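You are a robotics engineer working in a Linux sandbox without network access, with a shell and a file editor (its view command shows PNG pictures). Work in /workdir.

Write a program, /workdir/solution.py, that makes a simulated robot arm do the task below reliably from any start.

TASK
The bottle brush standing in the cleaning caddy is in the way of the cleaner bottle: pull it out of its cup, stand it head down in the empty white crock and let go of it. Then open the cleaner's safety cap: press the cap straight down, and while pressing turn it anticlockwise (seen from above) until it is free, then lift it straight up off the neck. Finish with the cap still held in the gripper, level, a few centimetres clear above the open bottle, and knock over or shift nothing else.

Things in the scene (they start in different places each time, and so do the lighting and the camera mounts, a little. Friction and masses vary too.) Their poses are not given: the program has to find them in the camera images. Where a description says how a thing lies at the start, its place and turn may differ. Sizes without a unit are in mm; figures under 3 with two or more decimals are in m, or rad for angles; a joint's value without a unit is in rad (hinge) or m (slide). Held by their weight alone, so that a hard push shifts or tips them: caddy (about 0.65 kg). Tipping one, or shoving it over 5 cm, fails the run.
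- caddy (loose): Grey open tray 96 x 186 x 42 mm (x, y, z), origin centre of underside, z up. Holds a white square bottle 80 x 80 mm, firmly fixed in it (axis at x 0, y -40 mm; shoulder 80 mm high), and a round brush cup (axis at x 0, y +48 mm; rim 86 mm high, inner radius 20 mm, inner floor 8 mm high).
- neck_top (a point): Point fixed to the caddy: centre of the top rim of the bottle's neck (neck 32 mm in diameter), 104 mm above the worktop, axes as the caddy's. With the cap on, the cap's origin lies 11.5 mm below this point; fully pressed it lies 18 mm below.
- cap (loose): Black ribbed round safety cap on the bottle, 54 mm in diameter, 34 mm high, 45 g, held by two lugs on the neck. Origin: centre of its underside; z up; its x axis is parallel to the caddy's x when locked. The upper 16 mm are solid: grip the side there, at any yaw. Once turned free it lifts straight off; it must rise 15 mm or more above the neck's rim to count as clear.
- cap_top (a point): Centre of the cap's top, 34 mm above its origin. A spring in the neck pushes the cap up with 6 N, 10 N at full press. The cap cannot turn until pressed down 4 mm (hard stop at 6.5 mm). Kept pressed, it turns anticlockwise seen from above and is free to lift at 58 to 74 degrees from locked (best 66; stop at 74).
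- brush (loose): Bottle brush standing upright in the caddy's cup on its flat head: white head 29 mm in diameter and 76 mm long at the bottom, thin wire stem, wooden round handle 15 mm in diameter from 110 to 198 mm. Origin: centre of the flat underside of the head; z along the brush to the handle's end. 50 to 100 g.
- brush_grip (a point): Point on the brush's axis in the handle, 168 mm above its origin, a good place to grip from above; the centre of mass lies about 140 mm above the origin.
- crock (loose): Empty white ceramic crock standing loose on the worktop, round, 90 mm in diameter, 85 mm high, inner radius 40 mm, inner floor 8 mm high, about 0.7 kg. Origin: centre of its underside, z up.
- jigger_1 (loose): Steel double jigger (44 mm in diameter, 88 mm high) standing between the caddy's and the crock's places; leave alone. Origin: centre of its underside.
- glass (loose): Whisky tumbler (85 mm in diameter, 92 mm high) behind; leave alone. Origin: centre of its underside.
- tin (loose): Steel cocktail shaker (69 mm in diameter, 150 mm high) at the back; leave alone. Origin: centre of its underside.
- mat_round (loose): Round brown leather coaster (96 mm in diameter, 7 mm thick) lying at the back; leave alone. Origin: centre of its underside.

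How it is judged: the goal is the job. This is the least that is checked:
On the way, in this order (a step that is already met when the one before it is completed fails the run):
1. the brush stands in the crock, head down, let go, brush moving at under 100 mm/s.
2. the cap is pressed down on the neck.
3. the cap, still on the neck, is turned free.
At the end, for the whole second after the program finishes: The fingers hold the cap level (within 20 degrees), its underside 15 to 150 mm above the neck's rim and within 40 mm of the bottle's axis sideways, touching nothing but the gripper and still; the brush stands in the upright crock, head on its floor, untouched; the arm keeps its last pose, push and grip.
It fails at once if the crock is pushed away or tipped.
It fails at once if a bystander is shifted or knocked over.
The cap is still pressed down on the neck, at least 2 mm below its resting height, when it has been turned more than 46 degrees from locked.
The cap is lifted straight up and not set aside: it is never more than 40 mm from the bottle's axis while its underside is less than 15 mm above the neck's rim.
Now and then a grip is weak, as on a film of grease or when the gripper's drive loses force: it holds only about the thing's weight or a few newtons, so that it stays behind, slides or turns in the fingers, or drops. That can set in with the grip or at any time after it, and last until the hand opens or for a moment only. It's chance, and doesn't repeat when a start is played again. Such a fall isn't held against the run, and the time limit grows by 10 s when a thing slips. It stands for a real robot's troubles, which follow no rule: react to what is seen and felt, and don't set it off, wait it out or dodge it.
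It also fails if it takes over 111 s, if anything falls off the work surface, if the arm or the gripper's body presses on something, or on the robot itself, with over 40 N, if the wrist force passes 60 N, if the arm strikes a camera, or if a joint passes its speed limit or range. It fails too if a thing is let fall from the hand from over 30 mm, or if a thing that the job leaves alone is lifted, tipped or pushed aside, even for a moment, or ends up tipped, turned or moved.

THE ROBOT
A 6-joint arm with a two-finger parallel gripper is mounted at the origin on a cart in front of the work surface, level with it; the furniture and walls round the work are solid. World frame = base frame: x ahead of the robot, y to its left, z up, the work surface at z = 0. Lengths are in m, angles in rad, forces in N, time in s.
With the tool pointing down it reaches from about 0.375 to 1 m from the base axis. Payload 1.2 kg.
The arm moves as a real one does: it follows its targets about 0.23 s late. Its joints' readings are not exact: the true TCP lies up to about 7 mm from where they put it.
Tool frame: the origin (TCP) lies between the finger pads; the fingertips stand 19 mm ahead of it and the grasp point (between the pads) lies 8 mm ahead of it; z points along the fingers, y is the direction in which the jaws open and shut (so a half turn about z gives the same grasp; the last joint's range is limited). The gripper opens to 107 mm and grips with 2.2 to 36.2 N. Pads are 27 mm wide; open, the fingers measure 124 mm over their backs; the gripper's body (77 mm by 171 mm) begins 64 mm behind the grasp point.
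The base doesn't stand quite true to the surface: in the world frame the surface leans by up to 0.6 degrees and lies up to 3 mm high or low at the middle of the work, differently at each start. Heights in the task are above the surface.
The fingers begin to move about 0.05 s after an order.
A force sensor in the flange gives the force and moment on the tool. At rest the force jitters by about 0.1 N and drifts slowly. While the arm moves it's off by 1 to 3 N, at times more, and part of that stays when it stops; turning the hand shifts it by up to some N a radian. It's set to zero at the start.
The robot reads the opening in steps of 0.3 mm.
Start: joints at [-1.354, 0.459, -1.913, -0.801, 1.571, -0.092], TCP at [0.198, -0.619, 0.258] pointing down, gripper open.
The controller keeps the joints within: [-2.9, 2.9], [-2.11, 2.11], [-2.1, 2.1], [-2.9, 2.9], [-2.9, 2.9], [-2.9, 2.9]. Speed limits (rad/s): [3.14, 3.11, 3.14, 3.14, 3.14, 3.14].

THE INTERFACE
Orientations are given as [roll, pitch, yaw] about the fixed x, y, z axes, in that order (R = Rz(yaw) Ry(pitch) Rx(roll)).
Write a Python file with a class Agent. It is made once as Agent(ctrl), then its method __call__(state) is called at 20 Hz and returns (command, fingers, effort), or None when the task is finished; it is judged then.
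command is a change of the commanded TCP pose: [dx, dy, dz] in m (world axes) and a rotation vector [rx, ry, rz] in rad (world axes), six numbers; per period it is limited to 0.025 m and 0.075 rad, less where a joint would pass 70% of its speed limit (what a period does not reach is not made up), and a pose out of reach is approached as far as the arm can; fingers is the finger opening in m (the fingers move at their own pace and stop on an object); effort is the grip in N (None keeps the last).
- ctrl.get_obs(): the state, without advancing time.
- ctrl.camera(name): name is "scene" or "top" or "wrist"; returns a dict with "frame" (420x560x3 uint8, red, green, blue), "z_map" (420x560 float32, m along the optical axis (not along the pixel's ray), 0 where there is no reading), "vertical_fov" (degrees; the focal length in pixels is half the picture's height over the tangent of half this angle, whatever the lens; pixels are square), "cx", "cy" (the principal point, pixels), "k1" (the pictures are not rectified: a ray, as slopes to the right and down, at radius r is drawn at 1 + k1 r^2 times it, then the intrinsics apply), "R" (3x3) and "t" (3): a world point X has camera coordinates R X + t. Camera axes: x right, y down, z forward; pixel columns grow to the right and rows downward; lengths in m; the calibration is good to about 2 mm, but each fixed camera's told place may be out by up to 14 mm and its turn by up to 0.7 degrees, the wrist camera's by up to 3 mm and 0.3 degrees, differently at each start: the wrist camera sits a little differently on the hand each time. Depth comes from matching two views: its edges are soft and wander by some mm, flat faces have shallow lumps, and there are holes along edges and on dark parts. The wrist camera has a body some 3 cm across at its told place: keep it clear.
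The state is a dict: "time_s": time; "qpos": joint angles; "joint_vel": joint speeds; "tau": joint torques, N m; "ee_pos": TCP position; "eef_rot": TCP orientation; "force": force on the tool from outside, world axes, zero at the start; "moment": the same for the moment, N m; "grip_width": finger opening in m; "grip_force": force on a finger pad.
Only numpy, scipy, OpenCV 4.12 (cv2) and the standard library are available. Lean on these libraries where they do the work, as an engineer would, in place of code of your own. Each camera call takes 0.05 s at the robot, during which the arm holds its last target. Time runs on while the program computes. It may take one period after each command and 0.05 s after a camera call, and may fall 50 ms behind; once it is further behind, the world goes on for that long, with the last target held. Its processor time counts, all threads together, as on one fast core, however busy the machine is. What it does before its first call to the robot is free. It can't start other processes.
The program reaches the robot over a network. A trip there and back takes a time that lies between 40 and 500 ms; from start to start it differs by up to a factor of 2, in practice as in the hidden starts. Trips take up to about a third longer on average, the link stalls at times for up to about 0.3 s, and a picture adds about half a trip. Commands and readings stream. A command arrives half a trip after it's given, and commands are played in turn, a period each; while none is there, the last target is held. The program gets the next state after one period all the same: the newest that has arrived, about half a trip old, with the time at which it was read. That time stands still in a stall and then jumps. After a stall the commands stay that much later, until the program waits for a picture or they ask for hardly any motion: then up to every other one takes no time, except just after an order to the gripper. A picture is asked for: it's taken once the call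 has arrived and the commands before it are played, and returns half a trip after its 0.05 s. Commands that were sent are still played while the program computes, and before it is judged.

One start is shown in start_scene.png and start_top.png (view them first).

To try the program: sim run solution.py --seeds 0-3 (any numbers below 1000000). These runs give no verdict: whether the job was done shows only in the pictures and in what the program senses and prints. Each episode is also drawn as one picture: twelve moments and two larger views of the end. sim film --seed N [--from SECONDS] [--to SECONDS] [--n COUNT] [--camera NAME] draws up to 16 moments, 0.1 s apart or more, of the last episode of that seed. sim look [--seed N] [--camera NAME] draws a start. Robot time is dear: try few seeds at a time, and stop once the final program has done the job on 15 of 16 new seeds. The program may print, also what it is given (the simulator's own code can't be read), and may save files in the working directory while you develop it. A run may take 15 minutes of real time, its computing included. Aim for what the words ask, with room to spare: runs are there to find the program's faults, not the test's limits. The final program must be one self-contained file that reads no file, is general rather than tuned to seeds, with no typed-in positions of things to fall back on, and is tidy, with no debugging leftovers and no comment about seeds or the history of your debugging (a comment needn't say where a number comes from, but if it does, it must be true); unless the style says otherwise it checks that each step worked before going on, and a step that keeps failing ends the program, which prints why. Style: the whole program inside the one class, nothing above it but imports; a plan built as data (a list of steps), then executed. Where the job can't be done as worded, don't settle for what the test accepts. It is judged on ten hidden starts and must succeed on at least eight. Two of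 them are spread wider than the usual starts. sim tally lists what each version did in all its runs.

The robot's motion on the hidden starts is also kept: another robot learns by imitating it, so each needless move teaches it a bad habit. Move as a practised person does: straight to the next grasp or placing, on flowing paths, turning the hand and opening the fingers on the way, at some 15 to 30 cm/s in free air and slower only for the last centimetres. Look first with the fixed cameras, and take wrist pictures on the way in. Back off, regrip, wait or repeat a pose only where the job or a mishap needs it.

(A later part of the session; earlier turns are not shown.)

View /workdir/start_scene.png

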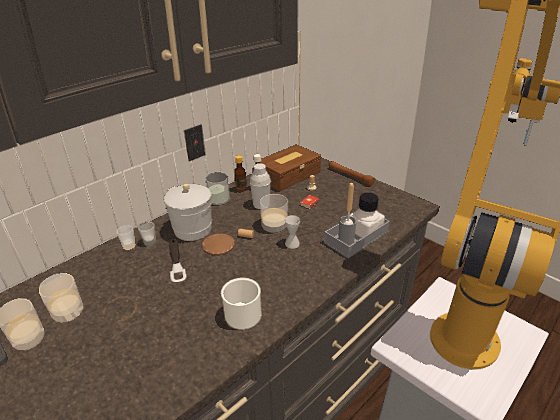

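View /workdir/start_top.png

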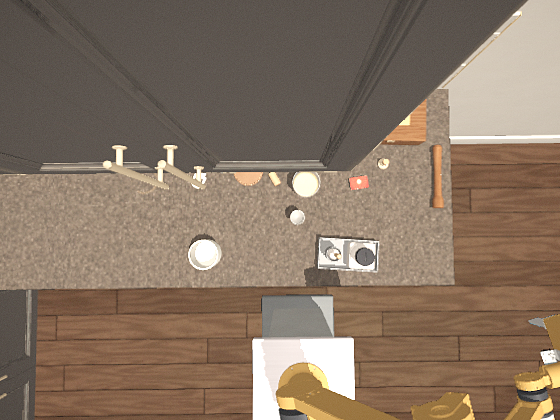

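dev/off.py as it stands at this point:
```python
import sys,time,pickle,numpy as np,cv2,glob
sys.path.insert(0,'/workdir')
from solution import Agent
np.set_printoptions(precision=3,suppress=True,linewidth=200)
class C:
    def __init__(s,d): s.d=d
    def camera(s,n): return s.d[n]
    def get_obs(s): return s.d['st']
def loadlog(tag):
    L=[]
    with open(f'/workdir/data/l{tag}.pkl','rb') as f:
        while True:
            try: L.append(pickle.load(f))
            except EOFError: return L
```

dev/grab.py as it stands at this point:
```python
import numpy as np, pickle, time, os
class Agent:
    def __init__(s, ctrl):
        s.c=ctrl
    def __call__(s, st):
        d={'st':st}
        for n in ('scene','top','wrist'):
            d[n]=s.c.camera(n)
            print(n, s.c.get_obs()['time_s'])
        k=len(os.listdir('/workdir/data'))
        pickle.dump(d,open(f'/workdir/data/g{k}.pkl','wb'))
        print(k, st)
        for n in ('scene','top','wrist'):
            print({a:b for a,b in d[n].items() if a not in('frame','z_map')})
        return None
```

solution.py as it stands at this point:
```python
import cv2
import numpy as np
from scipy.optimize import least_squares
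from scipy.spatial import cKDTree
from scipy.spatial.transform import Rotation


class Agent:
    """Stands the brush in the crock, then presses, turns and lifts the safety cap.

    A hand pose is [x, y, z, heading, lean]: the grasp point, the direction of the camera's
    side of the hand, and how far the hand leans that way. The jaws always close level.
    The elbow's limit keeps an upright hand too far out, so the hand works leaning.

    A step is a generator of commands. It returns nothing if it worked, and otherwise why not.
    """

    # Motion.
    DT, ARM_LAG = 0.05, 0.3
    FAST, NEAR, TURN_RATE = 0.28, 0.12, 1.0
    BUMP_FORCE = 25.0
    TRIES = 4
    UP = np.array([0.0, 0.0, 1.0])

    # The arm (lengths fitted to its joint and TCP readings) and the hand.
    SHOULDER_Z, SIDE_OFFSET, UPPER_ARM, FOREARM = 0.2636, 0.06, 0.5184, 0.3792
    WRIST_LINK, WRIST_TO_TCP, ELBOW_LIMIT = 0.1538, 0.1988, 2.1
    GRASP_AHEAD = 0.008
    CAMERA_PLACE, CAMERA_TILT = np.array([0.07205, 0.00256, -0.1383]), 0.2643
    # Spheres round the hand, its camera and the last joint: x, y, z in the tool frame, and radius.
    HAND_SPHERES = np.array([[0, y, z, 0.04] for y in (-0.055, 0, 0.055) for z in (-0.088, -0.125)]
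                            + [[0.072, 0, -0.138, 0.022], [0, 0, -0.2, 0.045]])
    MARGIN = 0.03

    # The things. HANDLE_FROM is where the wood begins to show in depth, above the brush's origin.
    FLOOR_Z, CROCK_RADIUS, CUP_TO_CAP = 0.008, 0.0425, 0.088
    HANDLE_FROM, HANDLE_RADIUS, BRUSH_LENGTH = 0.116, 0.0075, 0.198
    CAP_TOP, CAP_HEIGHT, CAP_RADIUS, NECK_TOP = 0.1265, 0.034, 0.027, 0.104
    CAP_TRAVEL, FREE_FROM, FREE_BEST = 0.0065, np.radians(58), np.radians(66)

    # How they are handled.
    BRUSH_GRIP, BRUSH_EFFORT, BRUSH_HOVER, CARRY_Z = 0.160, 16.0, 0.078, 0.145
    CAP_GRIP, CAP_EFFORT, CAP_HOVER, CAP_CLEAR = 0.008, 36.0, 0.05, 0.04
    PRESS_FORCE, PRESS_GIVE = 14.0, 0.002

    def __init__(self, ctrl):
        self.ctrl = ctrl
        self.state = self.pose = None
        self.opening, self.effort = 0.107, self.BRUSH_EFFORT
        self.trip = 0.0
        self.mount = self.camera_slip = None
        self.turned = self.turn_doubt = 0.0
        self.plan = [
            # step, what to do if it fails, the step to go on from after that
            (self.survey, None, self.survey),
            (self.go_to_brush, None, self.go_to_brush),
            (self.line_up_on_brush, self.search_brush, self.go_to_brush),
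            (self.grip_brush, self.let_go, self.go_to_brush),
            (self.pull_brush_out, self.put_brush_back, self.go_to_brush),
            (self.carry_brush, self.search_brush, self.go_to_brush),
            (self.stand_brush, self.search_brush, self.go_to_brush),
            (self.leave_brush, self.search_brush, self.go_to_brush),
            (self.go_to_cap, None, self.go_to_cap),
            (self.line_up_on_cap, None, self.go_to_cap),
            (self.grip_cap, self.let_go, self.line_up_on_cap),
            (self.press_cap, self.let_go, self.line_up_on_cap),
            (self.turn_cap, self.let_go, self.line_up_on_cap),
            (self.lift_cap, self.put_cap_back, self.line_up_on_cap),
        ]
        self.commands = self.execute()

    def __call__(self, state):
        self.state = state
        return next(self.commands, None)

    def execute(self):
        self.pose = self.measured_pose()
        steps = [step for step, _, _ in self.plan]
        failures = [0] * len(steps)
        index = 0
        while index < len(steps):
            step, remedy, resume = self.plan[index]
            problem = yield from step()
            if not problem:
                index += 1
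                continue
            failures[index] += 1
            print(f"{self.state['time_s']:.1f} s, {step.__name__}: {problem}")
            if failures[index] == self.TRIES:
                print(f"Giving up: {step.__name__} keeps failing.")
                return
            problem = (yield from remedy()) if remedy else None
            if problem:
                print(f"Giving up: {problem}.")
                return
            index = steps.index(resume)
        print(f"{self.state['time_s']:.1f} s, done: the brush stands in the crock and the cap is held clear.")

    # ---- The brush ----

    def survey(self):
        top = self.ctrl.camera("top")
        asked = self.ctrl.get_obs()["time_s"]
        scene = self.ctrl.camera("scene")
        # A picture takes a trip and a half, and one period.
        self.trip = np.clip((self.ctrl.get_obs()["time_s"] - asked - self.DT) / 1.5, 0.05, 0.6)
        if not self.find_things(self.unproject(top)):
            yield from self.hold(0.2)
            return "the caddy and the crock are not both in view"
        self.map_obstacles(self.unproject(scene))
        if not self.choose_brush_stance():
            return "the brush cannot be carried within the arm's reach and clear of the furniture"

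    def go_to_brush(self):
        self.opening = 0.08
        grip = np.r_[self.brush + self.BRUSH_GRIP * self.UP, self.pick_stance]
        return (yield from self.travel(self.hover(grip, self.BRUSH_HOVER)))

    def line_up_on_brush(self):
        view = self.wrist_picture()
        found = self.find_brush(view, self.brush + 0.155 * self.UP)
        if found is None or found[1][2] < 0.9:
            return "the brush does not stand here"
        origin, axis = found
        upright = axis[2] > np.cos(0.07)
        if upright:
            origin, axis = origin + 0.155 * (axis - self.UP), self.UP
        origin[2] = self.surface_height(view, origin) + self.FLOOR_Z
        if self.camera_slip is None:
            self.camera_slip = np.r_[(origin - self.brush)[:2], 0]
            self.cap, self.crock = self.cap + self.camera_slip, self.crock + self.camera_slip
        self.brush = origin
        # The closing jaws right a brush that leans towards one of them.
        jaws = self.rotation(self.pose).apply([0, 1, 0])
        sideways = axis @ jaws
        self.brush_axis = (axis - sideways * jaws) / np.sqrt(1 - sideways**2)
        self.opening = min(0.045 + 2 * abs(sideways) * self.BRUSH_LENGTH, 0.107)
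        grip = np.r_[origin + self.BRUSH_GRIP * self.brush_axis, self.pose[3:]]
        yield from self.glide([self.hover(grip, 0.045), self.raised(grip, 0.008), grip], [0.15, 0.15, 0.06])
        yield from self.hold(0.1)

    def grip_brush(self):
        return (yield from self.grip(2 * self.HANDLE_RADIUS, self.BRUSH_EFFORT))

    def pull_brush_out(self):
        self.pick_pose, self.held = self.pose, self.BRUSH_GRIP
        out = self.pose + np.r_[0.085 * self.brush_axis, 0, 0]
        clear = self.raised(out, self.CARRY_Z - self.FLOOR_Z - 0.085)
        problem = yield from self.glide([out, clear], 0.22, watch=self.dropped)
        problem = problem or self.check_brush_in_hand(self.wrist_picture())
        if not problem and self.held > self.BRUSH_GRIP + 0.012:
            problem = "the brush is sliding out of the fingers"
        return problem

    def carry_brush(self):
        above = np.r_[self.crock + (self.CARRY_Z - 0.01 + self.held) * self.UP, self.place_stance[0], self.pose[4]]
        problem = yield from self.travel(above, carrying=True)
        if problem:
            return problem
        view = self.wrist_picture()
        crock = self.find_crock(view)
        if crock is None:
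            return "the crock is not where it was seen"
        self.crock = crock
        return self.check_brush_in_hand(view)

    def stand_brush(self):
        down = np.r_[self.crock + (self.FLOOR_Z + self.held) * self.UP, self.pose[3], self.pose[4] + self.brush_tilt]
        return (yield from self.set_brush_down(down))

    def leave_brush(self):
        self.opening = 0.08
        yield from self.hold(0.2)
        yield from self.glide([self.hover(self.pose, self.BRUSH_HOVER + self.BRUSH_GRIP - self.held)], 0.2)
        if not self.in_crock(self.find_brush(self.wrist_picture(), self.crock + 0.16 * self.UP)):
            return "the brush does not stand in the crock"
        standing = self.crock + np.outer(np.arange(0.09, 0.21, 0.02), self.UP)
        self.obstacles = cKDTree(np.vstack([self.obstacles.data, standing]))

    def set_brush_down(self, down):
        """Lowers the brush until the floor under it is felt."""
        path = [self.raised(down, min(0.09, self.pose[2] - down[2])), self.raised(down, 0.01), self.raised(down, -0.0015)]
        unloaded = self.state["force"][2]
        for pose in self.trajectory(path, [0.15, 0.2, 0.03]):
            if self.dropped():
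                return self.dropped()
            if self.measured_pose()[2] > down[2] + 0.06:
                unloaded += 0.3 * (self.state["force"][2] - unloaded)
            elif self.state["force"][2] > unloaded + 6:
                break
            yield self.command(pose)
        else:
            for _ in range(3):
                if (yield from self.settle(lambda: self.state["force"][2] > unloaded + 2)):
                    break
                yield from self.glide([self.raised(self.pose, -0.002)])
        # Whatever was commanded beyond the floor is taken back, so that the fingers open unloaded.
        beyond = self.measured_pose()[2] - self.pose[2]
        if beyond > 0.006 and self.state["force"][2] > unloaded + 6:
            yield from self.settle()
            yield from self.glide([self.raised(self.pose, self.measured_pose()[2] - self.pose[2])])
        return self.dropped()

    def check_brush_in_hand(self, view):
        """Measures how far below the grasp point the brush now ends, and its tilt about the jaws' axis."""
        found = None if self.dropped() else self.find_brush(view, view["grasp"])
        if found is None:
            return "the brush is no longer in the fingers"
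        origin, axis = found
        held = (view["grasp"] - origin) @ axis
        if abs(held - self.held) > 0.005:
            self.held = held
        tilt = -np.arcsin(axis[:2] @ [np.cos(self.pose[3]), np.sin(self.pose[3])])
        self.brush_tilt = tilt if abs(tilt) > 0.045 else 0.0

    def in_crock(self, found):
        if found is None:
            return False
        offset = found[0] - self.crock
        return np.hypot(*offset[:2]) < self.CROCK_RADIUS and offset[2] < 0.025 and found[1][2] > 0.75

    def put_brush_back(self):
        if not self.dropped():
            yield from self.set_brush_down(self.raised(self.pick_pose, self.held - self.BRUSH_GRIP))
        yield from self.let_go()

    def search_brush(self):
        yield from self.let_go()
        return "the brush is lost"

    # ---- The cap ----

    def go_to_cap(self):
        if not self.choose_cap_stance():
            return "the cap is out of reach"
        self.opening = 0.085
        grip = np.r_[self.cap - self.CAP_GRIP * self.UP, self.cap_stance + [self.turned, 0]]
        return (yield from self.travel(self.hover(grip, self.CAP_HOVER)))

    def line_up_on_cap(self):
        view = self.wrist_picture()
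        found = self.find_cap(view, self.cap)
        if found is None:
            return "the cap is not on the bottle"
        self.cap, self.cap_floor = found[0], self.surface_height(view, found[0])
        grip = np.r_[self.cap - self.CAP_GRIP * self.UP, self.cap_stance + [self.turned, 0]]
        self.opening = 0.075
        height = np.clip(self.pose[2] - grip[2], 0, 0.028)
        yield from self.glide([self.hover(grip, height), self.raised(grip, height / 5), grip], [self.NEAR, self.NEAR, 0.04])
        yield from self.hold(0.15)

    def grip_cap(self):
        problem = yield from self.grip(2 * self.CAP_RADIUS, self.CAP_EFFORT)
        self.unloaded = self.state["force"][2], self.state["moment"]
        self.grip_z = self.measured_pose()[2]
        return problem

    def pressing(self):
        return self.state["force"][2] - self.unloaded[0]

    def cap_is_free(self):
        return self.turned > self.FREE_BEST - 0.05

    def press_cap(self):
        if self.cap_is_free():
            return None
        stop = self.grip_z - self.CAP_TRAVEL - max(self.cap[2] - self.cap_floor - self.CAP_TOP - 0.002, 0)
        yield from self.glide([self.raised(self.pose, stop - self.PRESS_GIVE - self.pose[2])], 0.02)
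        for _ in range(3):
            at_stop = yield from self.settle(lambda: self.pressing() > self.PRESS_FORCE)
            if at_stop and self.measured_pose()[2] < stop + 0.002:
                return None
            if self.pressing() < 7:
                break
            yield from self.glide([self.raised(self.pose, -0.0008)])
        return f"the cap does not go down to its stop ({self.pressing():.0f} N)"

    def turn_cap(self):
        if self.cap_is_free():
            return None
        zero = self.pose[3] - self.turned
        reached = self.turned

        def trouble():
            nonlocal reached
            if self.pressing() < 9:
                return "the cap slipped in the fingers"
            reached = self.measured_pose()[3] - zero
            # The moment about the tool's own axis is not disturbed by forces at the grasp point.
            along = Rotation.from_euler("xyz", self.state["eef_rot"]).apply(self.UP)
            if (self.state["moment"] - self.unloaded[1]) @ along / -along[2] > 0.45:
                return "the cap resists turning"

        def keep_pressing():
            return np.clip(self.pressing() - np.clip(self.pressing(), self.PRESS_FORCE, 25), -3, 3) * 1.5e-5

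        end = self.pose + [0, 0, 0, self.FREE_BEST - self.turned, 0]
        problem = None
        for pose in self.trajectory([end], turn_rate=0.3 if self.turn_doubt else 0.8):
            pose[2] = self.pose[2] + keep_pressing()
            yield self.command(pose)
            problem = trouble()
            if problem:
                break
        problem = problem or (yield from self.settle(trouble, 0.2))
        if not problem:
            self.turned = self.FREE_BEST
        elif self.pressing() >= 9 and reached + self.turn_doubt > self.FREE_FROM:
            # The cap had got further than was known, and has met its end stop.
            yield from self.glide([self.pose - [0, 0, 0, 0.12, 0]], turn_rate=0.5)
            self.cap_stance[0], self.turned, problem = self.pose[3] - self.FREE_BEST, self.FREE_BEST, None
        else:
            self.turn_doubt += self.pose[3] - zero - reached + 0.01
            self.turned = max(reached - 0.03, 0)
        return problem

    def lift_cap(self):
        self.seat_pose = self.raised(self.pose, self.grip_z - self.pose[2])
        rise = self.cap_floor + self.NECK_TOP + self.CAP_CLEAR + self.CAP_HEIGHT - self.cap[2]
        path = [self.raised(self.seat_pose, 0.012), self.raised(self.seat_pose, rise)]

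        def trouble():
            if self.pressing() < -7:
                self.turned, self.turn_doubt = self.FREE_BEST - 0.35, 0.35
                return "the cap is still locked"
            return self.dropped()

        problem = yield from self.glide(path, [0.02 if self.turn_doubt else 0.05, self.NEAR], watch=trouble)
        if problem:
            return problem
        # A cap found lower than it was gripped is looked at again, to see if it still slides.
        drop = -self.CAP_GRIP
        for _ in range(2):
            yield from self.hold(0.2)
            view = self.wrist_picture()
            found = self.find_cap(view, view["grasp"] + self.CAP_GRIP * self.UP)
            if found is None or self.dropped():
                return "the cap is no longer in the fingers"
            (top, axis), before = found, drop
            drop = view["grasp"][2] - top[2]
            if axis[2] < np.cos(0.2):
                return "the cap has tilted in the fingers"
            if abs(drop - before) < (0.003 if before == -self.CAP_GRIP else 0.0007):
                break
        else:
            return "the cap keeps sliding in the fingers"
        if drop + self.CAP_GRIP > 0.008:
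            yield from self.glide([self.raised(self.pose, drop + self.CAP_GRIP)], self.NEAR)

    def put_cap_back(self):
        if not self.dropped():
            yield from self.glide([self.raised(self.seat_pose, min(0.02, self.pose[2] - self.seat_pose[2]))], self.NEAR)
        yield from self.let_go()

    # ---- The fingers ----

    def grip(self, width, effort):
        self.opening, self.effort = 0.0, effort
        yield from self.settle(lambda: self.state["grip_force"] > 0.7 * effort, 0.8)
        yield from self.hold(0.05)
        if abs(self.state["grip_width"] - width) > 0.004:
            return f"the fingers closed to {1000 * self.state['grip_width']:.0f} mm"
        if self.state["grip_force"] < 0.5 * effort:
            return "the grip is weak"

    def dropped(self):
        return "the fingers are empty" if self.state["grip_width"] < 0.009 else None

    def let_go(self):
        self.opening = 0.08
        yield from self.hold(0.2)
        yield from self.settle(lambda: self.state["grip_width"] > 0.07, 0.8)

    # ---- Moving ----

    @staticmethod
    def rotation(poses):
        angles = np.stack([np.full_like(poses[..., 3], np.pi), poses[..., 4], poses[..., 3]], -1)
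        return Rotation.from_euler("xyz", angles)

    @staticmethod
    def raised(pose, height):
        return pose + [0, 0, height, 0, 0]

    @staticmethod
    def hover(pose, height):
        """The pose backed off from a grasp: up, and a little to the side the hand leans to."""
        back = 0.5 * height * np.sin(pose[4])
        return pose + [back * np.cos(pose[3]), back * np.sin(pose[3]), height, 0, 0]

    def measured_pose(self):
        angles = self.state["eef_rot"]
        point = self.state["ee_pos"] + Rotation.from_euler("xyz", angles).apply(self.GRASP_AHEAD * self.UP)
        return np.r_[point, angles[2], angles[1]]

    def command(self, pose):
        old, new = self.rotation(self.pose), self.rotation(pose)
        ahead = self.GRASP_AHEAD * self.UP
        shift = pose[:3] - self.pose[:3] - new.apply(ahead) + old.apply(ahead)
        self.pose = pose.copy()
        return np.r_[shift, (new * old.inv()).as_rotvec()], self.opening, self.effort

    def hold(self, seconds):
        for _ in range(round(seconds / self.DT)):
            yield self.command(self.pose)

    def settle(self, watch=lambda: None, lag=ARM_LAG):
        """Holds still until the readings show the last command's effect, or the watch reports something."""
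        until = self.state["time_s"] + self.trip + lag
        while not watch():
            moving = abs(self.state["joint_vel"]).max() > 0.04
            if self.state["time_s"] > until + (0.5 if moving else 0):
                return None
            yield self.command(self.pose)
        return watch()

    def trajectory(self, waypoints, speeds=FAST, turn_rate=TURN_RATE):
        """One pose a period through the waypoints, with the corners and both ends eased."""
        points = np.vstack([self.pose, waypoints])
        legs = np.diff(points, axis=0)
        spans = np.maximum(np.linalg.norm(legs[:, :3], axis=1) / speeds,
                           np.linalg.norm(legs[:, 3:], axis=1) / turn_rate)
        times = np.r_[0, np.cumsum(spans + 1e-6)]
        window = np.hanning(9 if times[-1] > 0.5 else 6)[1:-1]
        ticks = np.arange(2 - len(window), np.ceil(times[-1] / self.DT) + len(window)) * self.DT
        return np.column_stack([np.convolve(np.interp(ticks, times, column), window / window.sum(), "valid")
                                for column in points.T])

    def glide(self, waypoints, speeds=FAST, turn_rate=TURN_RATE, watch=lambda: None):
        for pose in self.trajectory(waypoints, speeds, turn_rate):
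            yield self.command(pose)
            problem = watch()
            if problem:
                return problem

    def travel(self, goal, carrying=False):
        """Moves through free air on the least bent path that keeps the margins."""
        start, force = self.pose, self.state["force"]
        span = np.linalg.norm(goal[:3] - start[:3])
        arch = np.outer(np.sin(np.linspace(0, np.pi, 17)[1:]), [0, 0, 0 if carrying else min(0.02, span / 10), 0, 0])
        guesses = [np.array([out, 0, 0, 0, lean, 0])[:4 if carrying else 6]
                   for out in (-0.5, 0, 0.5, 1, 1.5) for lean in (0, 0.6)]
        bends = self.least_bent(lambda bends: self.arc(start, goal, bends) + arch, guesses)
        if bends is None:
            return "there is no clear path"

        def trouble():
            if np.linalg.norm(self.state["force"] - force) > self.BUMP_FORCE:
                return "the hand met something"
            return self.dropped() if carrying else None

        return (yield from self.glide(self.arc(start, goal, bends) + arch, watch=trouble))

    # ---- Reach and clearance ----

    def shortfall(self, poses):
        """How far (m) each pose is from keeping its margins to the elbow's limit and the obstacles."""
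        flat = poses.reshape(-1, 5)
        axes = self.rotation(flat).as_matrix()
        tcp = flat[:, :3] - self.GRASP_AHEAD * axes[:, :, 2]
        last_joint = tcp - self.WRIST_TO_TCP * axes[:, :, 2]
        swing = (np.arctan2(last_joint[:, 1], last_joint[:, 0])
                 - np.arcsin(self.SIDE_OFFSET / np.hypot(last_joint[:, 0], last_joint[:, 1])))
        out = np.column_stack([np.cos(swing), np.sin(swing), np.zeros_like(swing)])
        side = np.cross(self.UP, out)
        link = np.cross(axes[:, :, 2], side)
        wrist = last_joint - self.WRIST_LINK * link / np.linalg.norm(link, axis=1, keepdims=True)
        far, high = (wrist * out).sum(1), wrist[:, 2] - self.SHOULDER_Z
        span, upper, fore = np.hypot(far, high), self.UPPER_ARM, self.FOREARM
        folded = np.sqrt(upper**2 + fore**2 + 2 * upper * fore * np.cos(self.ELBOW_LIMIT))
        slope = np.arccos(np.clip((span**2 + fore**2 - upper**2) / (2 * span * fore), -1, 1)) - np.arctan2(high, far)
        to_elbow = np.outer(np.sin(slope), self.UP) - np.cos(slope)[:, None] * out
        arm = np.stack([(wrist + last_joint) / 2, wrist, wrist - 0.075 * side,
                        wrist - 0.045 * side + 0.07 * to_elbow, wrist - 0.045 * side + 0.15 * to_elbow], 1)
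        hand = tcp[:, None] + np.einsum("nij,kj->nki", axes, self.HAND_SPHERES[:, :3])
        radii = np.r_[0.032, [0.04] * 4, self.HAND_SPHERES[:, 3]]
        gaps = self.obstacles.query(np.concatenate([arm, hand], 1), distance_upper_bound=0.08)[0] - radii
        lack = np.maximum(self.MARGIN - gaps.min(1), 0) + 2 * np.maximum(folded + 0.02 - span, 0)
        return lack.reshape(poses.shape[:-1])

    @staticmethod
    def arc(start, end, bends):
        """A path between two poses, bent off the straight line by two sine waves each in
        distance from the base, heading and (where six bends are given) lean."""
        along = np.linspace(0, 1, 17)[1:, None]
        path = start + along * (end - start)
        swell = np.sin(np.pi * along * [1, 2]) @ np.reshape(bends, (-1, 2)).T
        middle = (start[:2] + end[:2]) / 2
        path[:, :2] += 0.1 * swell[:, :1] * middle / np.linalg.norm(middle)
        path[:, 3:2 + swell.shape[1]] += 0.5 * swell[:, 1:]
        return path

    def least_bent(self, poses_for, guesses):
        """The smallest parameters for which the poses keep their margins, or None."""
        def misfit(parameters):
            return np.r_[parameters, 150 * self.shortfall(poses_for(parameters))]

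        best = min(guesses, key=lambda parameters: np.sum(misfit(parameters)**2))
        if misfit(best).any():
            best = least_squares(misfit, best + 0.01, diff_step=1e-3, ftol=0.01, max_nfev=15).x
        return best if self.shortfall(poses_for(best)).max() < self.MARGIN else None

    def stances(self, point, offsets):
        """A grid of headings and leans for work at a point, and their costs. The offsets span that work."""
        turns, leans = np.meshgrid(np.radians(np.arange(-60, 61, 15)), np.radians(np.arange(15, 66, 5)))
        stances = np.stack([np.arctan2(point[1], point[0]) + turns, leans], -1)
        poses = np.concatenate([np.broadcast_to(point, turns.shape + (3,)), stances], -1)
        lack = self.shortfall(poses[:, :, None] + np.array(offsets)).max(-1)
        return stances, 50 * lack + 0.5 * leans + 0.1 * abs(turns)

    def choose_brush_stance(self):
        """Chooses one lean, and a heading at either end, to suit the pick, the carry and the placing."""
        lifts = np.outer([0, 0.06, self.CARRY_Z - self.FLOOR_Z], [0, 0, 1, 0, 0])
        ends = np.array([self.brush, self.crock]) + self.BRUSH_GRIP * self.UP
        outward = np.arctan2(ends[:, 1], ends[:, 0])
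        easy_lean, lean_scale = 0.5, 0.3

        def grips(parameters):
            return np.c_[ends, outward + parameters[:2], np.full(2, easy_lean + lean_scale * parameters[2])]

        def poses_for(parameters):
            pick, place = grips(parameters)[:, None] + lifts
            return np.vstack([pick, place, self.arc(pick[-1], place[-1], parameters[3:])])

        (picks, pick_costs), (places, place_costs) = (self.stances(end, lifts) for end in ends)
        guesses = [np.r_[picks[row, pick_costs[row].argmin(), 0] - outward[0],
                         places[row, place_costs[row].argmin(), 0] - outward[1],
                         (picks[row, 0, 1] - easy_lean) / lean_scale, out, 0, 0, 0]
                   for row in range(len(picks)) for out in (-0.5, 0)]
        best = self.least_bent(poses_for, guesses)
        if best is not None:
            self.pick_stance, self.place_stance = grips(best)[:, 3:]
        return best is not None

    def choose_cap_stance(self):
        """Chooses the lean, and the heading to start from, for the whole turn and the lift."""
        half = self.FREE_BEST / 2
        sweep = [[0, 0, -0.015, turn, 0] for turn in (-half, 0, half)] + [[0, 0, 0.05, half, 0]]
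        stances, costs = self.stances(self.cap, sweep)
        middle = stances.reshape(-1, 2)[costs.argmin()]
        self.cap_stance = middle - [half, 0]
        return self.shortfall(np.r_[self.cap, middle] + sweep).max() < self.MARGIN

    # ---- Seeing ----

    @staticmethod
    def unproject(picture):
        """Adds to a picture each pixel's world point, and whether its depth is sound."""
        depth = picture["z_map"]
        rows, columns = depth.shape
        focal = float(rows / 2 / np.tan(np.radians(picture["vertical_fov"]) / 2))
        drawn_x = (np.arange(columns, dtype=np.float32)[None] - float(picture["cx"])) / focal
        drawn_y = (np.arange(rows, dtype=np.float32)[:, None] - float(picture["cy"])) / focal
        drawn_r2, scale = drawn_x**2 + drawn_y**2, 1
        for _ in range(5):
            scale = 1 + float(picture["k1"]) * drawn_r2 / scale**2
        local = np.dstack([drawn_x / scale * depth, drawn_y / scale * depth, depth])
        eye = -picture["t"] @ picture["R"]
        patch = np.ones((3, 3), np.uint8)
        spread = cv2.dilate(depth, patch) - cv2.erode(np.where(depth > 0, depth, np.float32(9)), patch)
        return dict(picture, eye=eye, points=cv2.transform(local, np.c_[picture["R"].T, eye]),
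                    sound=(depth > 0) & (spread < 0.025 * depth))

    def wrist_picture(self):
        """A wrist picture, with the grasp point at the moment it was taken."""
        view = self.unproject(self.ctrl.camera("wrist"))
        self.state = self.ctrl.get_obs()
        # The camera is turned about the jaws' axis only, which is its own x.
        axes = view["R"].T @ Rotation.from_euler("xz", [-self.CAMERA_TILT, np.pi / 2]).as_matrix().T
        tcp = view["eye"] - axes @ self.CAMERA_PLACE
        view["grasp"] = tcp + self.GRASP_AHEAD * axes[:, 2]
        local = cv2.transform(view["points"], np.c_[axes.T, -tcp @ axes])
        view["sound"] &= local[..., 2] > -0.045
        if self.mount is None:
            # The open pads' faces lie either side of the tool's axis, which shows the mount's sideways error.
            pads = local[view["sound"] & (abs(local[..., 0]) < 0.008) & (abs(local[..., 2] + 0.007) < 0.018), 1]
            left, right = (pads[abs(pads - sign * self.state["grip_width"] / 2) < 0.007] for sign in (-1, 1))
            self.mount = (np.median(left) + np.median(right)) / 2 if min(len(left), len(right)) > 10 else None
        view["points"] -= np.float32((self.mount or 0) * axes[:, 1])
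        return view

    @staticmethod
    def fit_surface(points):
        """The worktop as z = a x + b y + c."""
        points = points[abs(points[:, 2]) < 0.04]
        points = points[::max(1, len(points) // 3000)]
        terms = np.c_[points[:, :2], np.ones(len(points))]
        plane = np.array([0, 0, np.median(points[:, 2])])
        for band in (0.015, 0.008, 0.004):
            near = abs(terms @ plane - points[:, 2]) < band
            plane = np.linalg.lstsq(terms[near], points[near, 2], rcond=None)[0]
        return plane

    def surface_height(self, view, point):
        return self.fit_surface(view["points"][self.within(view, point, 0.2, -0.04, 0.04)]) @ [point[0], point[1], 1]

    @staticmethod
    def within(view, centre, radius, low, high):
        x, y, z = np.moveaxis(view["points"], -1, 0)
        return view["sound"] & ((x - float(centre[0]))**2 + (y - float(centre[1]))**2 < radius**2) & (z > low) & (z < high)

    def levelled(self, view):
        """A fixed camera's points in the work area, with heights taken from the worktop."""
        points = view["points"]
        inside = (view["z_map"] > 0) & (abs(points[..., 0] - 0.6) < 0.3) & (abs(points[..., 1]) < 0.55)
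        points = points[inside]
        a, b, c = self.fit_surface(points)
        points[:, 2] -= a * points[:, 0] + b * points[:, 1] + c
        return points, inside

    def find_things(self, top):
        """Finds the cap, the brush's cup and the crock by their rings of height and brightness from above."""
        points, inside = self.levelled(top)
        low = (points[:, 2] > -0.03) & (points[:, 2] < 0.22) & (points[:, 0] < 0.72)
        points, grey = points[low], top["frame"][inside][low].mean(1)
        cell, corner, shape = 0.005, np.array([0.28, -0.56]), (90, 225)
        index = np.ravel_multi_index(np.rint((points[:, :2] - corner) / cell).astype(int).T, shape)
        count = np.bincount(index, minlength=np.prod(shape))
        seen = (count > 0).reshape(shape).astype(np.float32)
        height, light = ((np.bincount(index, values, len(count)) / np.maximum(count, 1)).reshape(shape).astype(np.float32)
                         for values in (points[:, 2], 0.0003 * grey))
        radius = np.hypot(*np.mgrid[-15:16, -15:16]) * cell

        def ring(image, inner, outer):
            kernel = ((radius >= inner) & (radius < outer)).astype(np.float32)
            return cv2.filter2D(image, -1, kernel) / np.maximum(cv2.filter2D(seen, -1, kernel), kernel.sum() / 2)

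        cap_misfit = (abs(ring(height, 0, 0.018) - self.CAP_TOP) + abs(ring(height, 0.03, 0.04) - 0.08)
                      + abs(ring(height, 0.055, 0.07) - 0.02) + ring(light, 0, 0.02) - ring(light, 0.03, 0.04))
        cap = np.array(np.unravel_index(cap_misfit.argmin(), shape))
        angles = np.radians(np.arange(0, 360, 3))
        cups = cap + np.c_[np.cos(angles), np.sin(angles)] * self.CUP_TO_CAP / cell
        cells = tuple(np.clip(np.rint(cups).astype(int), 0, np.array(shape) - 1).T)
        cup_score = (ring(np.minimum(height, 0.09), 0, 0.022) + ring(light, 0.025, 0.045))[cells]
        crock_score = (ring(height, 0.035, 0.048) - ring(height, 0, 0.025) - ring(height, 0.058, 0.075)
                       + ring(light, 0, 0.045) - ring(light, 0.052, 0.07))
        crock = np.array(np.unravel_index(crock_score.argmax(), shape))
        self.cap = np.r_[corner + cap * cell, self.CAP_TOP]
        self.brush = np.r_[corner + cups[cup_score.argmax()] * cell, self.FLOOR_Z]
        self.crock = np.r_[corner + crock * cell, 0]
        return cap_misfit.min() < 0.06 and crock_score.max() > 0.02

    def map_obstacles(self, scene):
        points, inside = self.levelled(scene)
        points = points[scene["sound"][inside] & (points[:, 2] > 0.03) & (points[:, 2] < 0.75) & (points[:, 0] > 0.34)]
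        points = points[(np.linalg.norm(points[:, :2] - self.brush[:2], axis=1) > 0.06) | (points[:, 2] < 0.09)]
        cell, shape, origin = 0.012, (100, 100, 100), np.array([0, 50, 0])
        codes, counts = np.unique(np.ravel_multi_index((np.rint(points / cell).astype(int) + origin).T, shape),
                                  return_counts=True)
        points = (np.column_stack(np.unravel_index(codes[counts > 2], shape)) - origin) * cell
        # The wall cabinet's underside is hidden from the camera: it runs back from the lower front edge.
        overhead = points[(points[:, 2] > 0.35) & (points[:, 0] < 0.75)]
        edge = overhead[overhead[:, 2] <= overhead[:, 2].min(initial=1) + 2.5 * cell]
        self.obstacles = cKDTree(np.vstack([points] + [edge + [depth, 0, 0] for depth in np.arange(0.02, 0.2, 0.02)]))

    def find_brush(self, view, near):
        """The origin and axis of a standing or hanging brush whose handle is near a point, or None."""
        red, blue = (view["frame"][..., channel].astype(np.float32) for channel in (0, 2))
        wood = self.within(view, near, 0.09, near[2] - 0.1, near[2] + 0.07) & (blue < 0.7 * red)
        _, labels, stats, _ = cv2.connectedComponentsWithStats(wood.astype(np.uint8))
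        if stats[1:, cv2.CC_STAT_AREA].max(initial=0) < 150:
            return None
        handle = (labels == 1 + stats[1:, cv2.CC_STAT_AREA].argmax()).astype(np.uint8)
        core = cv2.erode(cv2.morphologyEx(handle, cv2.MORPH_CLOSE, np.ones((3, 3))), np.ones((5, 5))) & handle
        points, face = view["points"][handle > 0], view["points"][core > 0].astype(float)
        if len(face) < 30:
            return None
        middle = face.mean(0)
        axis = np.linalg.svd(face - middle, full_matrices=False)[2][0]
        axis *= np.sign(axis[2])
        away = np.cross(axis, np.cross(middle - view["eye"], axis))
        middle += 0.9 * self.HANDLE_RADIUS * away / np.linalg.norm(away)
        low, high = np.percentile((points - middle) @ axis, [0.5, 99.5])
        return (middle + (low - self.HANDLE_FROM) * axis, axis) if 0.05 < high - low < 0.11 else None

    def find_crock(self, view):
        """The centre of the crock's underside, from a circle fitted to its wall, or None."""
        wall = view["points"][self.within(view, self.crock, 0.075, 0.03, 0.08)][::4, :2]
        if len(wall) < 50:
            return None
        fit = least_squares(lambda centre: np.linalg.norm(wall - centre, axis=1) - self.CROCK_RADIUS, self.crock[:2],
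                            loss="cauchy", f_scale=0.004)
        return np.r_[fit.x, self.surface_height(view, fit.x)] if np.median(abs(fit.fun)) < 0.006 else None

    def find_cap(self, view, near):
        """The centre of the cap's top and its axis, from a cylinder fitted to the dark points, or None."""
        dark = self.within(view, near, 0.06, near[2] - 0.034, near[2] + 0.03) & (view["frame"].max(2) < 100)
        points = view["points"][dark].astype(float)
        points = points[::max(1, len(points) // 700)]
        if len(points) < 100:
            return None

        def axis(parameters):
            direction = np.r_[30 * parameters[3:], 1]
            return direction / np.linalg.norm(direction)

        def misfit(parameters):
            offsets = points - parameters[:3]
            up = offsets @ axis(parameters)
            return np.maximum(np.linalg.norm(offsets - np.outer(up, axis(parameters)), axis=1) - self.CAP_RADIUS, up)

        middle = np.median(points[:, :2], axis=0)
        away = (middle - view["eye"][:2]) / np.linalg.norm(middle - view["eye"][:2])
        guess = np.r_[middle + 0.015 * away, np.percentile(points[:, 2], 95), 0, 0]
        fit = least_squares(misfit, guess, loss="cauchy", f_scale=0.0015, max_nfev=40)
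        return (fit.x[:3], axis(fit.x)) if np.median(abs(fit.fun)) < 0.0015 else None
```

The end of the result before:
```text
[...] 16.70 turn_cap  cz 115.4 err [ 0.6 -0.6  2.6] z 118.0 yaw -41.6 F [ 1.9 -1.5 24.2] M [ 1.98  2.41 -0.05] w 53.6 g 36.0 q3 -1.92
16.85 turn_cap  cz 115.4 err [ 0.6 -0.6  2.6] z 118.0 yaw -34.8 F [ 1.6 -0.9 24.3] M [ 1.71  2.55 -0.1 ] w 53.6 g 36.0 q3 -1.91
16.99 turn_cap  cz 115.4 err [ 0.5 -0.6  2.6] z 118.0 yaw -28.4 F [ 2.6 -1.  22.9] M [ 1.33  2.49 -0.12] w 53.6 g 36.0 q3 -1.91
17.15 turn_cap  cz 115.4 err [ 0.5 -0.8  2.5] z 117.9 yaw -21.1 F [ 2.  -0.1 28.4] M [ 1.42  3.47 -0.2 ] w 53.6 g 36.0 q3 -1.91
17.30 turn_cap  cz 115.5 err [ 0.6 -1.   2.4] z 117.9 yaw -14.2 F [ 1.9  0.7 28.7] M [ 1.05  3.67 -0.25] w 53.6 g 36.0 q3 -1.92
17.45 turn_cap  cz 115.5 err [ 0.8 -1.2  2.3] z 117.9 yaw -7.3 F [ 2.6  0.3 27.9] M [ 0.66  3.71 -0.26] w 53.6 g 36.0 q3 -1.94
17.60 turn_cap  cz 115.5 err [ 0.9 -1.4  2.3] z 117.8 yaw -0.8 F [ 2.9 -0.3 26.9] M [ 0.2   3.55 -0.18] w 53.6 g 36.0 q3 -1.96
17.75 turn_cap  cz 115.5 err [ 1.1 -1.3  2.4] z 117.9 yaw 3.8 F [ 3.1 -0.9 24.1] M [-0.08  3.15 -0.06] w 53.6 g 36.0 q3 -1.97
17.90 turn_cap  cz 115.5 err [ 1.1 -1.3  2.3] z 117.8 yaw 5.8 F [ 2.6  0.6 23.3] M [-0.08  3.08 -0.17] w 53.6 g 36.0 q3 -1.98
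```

```bash
cd /workdir; python3 - <<'E'
s=open('solution.py').read()
def rep(a,b,n=1):
    global s
    assert s.count(a)==n,(a,s.count(a)); s=s.replace(a,b)
def between(a,b,new):
    global s
    i=s.index(a); j=s.index(b,i); s=s[:i]+new+s[j:]
between("        self.plan = [","    # ---- The brush ----",'''        self.firm_at = self.gripped_width = 0.0
        brush_found = {"standing": self.go_to_brush, "in the crock": self.go_to_cap}
        self.plan = [
            # The step, the remedy if it fails, and where to go on from for each outcome of the remedy.
            (self.survey, self.wait, {"waited": self.survey}),
            (self.go_to_brush, self.wait, {"waited": self.go_to_brush}),
            (self.line_up_on_brush, self.search_brush, brush_found),
            (self.grip_brush, self.let_go, {"open": self.go_to_brush}),
            (self.pull_brush_out, self.put_brush_back, {"open": self.go_to_brush}),
            (self.carry_brush, self.wait_or_search, {"waited": self.carry_brush, **brush_found}),
            (self.stand_brush, self.search_brush, brush_found),
            (self.leave_brush, self.search_brush, brush_found),
            (self.go_to_cap, self.wait, {"waited": self.go_to_cap}),
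            (self.line_up_on_cap, self.wait, {"waited": self.go_to_cap}),
            (self.grip_cap, self.let_go, {"open": self.line_up_on_cap}),
            (self.press_cap, self.let_go, {"open": self.line_up_on_cap}),
            (self.turn_cap, self.let_go, {"open": self.line_up_on_cap}),
            (self.lift_cap, self.put_cap_back, {"open": self.line_up_on_cap}),
        ]
        self.commands = self.execute()

    def __call__(self, state):
        self.state = state
        if state["grip_force"] > 0.5 * self.effort:
            self.firm_at = state["time_s"]
        return next(self.commands, None)

    def execute(self):
        self.pose = self.measured_pose()
        steps = [step for step, _, _ in self.plan]
        failures = [0] * len(steps)
        index = 0
        while index < len(steps):
            step, remedy, onward = self.plan[index]
            problem = yield from step()
            if not problem:
                index += 1
                continue
            failures[index] += 1
            print(f"{self.state['time_s']:.1f} s, {step.__name__}: {problem}")
            if failures[index] == self.TRIES:
                print(f"Giving up: {step.__name__} keeps failing: {problem}.")
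                return
            outcome = yield from remedy()
            if outcome not in onward:
                print(f"Giving up: {outcome}.")
                return
            index = steps.index(onward[outcome])
        print(f"{self.state['time_s']:.1f} s, done: the brush stands in the crock and the cap is held clear.")

''')
rep('''            yield from self.hold(0.2)
            return "the caddy and''','''            return "the caddy and''')
rep('''reach and clear of the furniture"
''','''reach and clear of the furniture"
        yield from ()
''')
rep("problem = yield from self.glide([out, clear], 0.22, watch=self.dropped)","problem = yield from self.glide([out, clear], 0.22, watch=lambda: self.dropped() or self.weak())")
between("        standing = self.crock + np.outer","    def set_brush_down","\n")
between("    def set_brush_down","    def check_brush_in_hand",'''    def set_brush_down(self, down):
        """Lowers the brush until the floor under it is felt. The grip is light enough to give before the arm does."""
        height = max(self.pose[2] - down[2], 0)
        path = [self.raised(down, min(z, height)) for z in (0.09, 0.01, -0.0015)]
        unloaded = self.state["force"][2]
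        for pose in self.trajectory(path, [0.15, 0.2, 0.03]):
            if self.dropped():
                return self.dropped()
            if self.measured_pose()[2] > down[2] + 0.06:
                unloaded += 0.3 * (self.state["force"][2] - unloaded)
            elif self.state["force"][2] > unloaded + 6:
                break
            if pose[2] < down[2] + 0.04:
                self.effort = self.BRUSH_EFFORT
            yield self.command(pose)
        for _ in range(3):
            if (yield from self.settle(lambda: self.dropped() or self.state["force"][2] > unloaded + 2)) or self.weak():
                break
            yield from self.glide([self.raised(self.pose, -0.002)])
        return self.dropped()

''')
between("    def put_brush_back","    # ---- The cap ----",'''    def put_brush_back(self):
        if not self.dropped():
            yield from self.set_brush_down(self.raised(self.pick_pose, self.held - self.BRUSH_GRIP))
        return (yield from self.let_go())

    def wait_or_search(self):
        return (yield from self.search_brush() if self.dropped() else self.wait())

    def search_brush(self):
        """Looks for the brush in the crock and where it was picked up."""
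        yield from self.let_go()
        rise = self.FLOOR_Z + self.BRUSH_GRIP + self.BRUSH_HOVER - self.pose[2]
        yield from self.glide([self.hover(self.pose, max(rise, 0))], self.NEAR)
        yield from self.hold(0.3)
        view = self.wrist_picture()
        if self.in_crock(self.find_brush(view, self.crock + 0.15 * self.UP)):
            return "in the crock"
        found = self.find_brush(view, self.brush + 0.15 * self.UP)
        if found is None or found[1][2] < 0.9:
            return "the brush has fallen over, and cannot be taken up from where it lies"
        self.brush[:2] = found[0][:2]
        return "standing"

''')
rep('''    def go_to_cap(self):
''','''    def go_to_cap(self):
        standing = self.crock + np.outer(np.arange(0.09, 0.21, 0.02), self.UP)
        self.obstacles = cKDTree(np.vstack([self.obstacles.data, standing]))
''')
rep('''        self.unloaded = self.state["force"][2], self.state["moment"]
        self.grip_z''','''        self.grip_z''')
rep('''self.state["force"][2] - self.unloaded[0]''','''self.state["force"][2] - self.unloaded["force"][2]''')
rep('''self.unloaded[1])''','''self.unloaded["moment"])''')
between("        for _ in range(3):\n            at_stop","    def turn_cap",'''        for _ in range(3):
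            yield from self.settle(lambda: self.weak() or self.pressing() > self.PRESS_FORCE, 0.5)
            if self.pressing() > self.PRESS_FORCE and self.measured_pose()[2] < stop + 0.002:
                return None
            if self.weak() or self.pressing() < 6:
                break
            yield from self.glide([self.raised(self.pose, -0.0008)])
        return self.weak() or f"the cap does not go down to its stop ({self.pressing():.0f} N)"

''')
rep("PRESS_FORCE, PRESS_GIVE = 14.0, 0.002","PRESS_FORCE, PRESS_GIVE = 13.5, 0.0025")
rep("if self.pressing() < -7:","if self.pressing() < -4.5:")
rep('''                return "the cap is still locked"
            return self.dropped()''','''                return "the cap is still locked"
            return self.dropped() or self.weak()''')
between("        # A cap found lower","    # ---- Moving ----",'''        # A cap found lower than it was gripped is looked at again, to see if it still slides.
        sag = 0.0
        for allowed in (0.003, 0.0007):
            yield from self.hold(0.2)
            view = self.wrist_picture()
            found = self.find_cap(view, view["grasp"] + self.CAP_GRIP * self.UP)
            if found is None or self.dropped() or self.weak():
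                return self.dropped() or self.weak() or "the cap is not seen in the fingers"
            top, axis = found
            before, sag = sag, view["grasp"][2] + self.CAP_GRIP - top[2]
            if axis[2] < np.cos(0.2):
                return "the cap has tilted in the fingers"
            if abs(sag - before) < allowed:
                return "the cap hangs by its edge" if sag > 0.012 else None
        return "the cap keeps sliding in the fingers"

    def put_cap_back(self):
        """Sets a cap that is still held on the neck again, in a grip light enough to give."""
        if not self.dropped():
            height = self.pose[2] - self.seat_pose[2]
            for pose in self.trajectory([self.raised(self.seat_pose, min(z, height)) for z in (0.02, 0.004)], [self.NEAR, 0.04]):
                if self.dropped():
                    break
                if pose[2] < self.seat_pose[2] + 0.012:
                    self.effort = 10.0
                yield self.command(pose)
            else:
                yield from self.hold(0.2)
        return (yield from self.let_go())

    # ---- The fingers ----

    def grip(self, width, effort):
        """Closes on a thing of known width, and keeps the last readings from before the pads touched it."""
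        def closed():
            if self.state["grip_force"] < 0.5 and self.state["grip_width"] > width + 0.003:
                self.unloaded = self.state
            return self.state["grip_force"] > 0.7 * effort

        self.opening, self.effort = 0.0, effort
        yield from self.settle(closed, 0.7)
        yield from self.hold(0.05)
        self.gripped_width = self.state["grip_width"]
        if abs(self.gripped_width - width) > 0.004:
            return f"the fingers closed to {1000 * self.gripped_width:.0f} mm"
        return self.weak()

    def dropped(self):
        return "the fingers are empty" if self.state["grip_width"] < self.gripped_width - 0.005 else None

    def weak(self):
        return "the grip is weak" if self.state["time_s"] > self.firm_at + 0.25 else None

    def let_go(self):
        self.opening = 0.08
        yield from self.hold(0.2)
        yield from self.settle(lambda: self.state["grip_width"] > 0.07, 0.8)
        return "open"

''')
between("    def settle(","    def trajectory(",'''    def wait(self):
        yield from self.settle()
        return "waited"

    def settle(self, watch=lambda: None, lag=ARM_LAG):
        """Holds still until the readings show the last command's effect, or the watch reports something.

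        Only fresh readings are counted, so that a stall in the link lengthens the wait."""
        left = self.trip + lag
        while not watch():
            on_its_way = (abs(self.state["joint_vel"]).max() > 0.04
                          or np.linalg.norm((self.measured_pose() - self.pose)[:3]) > 0.005)
            if left < (-0.5 if on_its_way else 0):
                return None
            read_at = self.state["time_s"]
            yield self.command(self.pose)
            left -= self.DT * (self.state["time_s"] > read_at)
        return watch()

''')
rep('''            return self.dropped() if carrying else None
''','''            if carrying and self.state["time_s"] > self.firm_at:
                self.effort = self.CAP_EFFORT
            return self.dropped() if carrying else None
''')
open('solution.py','w').write(s)
E
cat > dev/t3.py <<'E'
from off import *
rng=np.random.default_rng(0)
base=[]
for k in range(6):
    d=pickle.load(open(f'/workdir/data/g{k}.pkl','rb')); a=Agent(C(d)); a.state=d['st']; a.pose=a.measured_pose()
    print(a.find_things(a.unproject(d['top'])),a.brush,a.cap,a.crock); a.map_obstacles(a.unproject(d['scene'])); P=a.obstacles.data
    keep=np.ones(len(P),bool)
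    for c,r in ((a.cap,.1),(a.brush,.1),(a.crock,.08)): keep&=(np.linalg.norm(P[:,:2]-c[:2],axis=1)>r)|(P[:,2]>.25)
    base.append(P[keep])
from scipy.spatial import cKDTree
bad=0
for i in range(120):
    a=Agent(None); a.obstacles=cKDTree(base[i%6]); sg=rng.choice([-1,1]); yaw=rng.uniform(-1,1)
    c=np.array([rng.uniform(.39,.57),sg*rng.uniform(.12,.35)]); e=np.array([-np.sin(yaw),np.cos(yaw)])
    a.brush=np.r_[c+.048*e,.008]; a.cap=np.r_[c-.04*e,.1265]; a.crock=np.r_[rng.uniform(.37,.58),-sg*rng.uniform(.13,.37),0]
    res=[]; orig=a.least_bent
    def lb(f,g):
        t=time.process_time(); b=orig(f,g); res.append((-1 if b is None else a.shortfall(f(b)).max()*1e3, 9 if b is None else abs(b).max())); return b
    a.least_bent=lb; a.state=d['st']; a.pose=a.measured_pose(); a.gripped_width=0
    ok=a.choose_brush_stance(); pr=[]
    if ok:
        pr.append(sum(1 for _ in a.go_to_brush()))
        a.pose=np.r_[a.brush+[0,0,.297],a.pick_stance]; pr.append(sum(1 for _ in a.travel(np.r_[a.crock+[0,0,.295],a.place_stance],True)))
        a.pose=a.hover(np.r_[a.crock+[0,0,.168],a.place_stance],.078); pr.append(sum(1 for _ in a.go_to_cap()))
    r=np.array(res)
    if not ok or len(r)<4 or (r[:,0]<0).any() or r[:,0].max()>6 or r[:,1].max()>1.6:
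        bad+=1; print(i,a.brush[:2],a.cap[:2],a.crock[:2],r.T.round(1).tolist(),pr,*[np.degrees(getattr(a,k,0)).round() for k in ('pick_stance','place_stance','cap_stance')])
print(bad)
E
python3 dev/t3.py
```

```text
True [ 0.482 -0.199  0.008] [ 0.43  -0.27   0.127] [0.525 0.25  0.   ]
True [0.416 0.171 0.008] [0.46  0.095 0.127] [ 0.53 -0.24  0.  ]
True [0.54  0.293 0.008] [0.535 0.205 0.127] [ 0.415 -0.17   0.   ]
True [0.49  0.333 0.008] [0.495 0.245 0.127] [ 0.505 -0.19   0.   ]
True [0.532 0.194 0.008] [0.505 0.11  0.127] [ 0.425 -0.305  0.   ]
True [ 0.444 -0.134  0.008] [ 0.4   -0.21   0.127] [0.395 0.21  0.   ]
20 [ 0.558 -0.095] [ 0.487 -0.147] [0.529 0.253] [[7.4, 0.0, 8.0, 0.0], [1.1, 0.1, 0.9, 0.0]] [51, 63, 56] [-67.  23.] [91. 23.] [-50.  35.]
1
```

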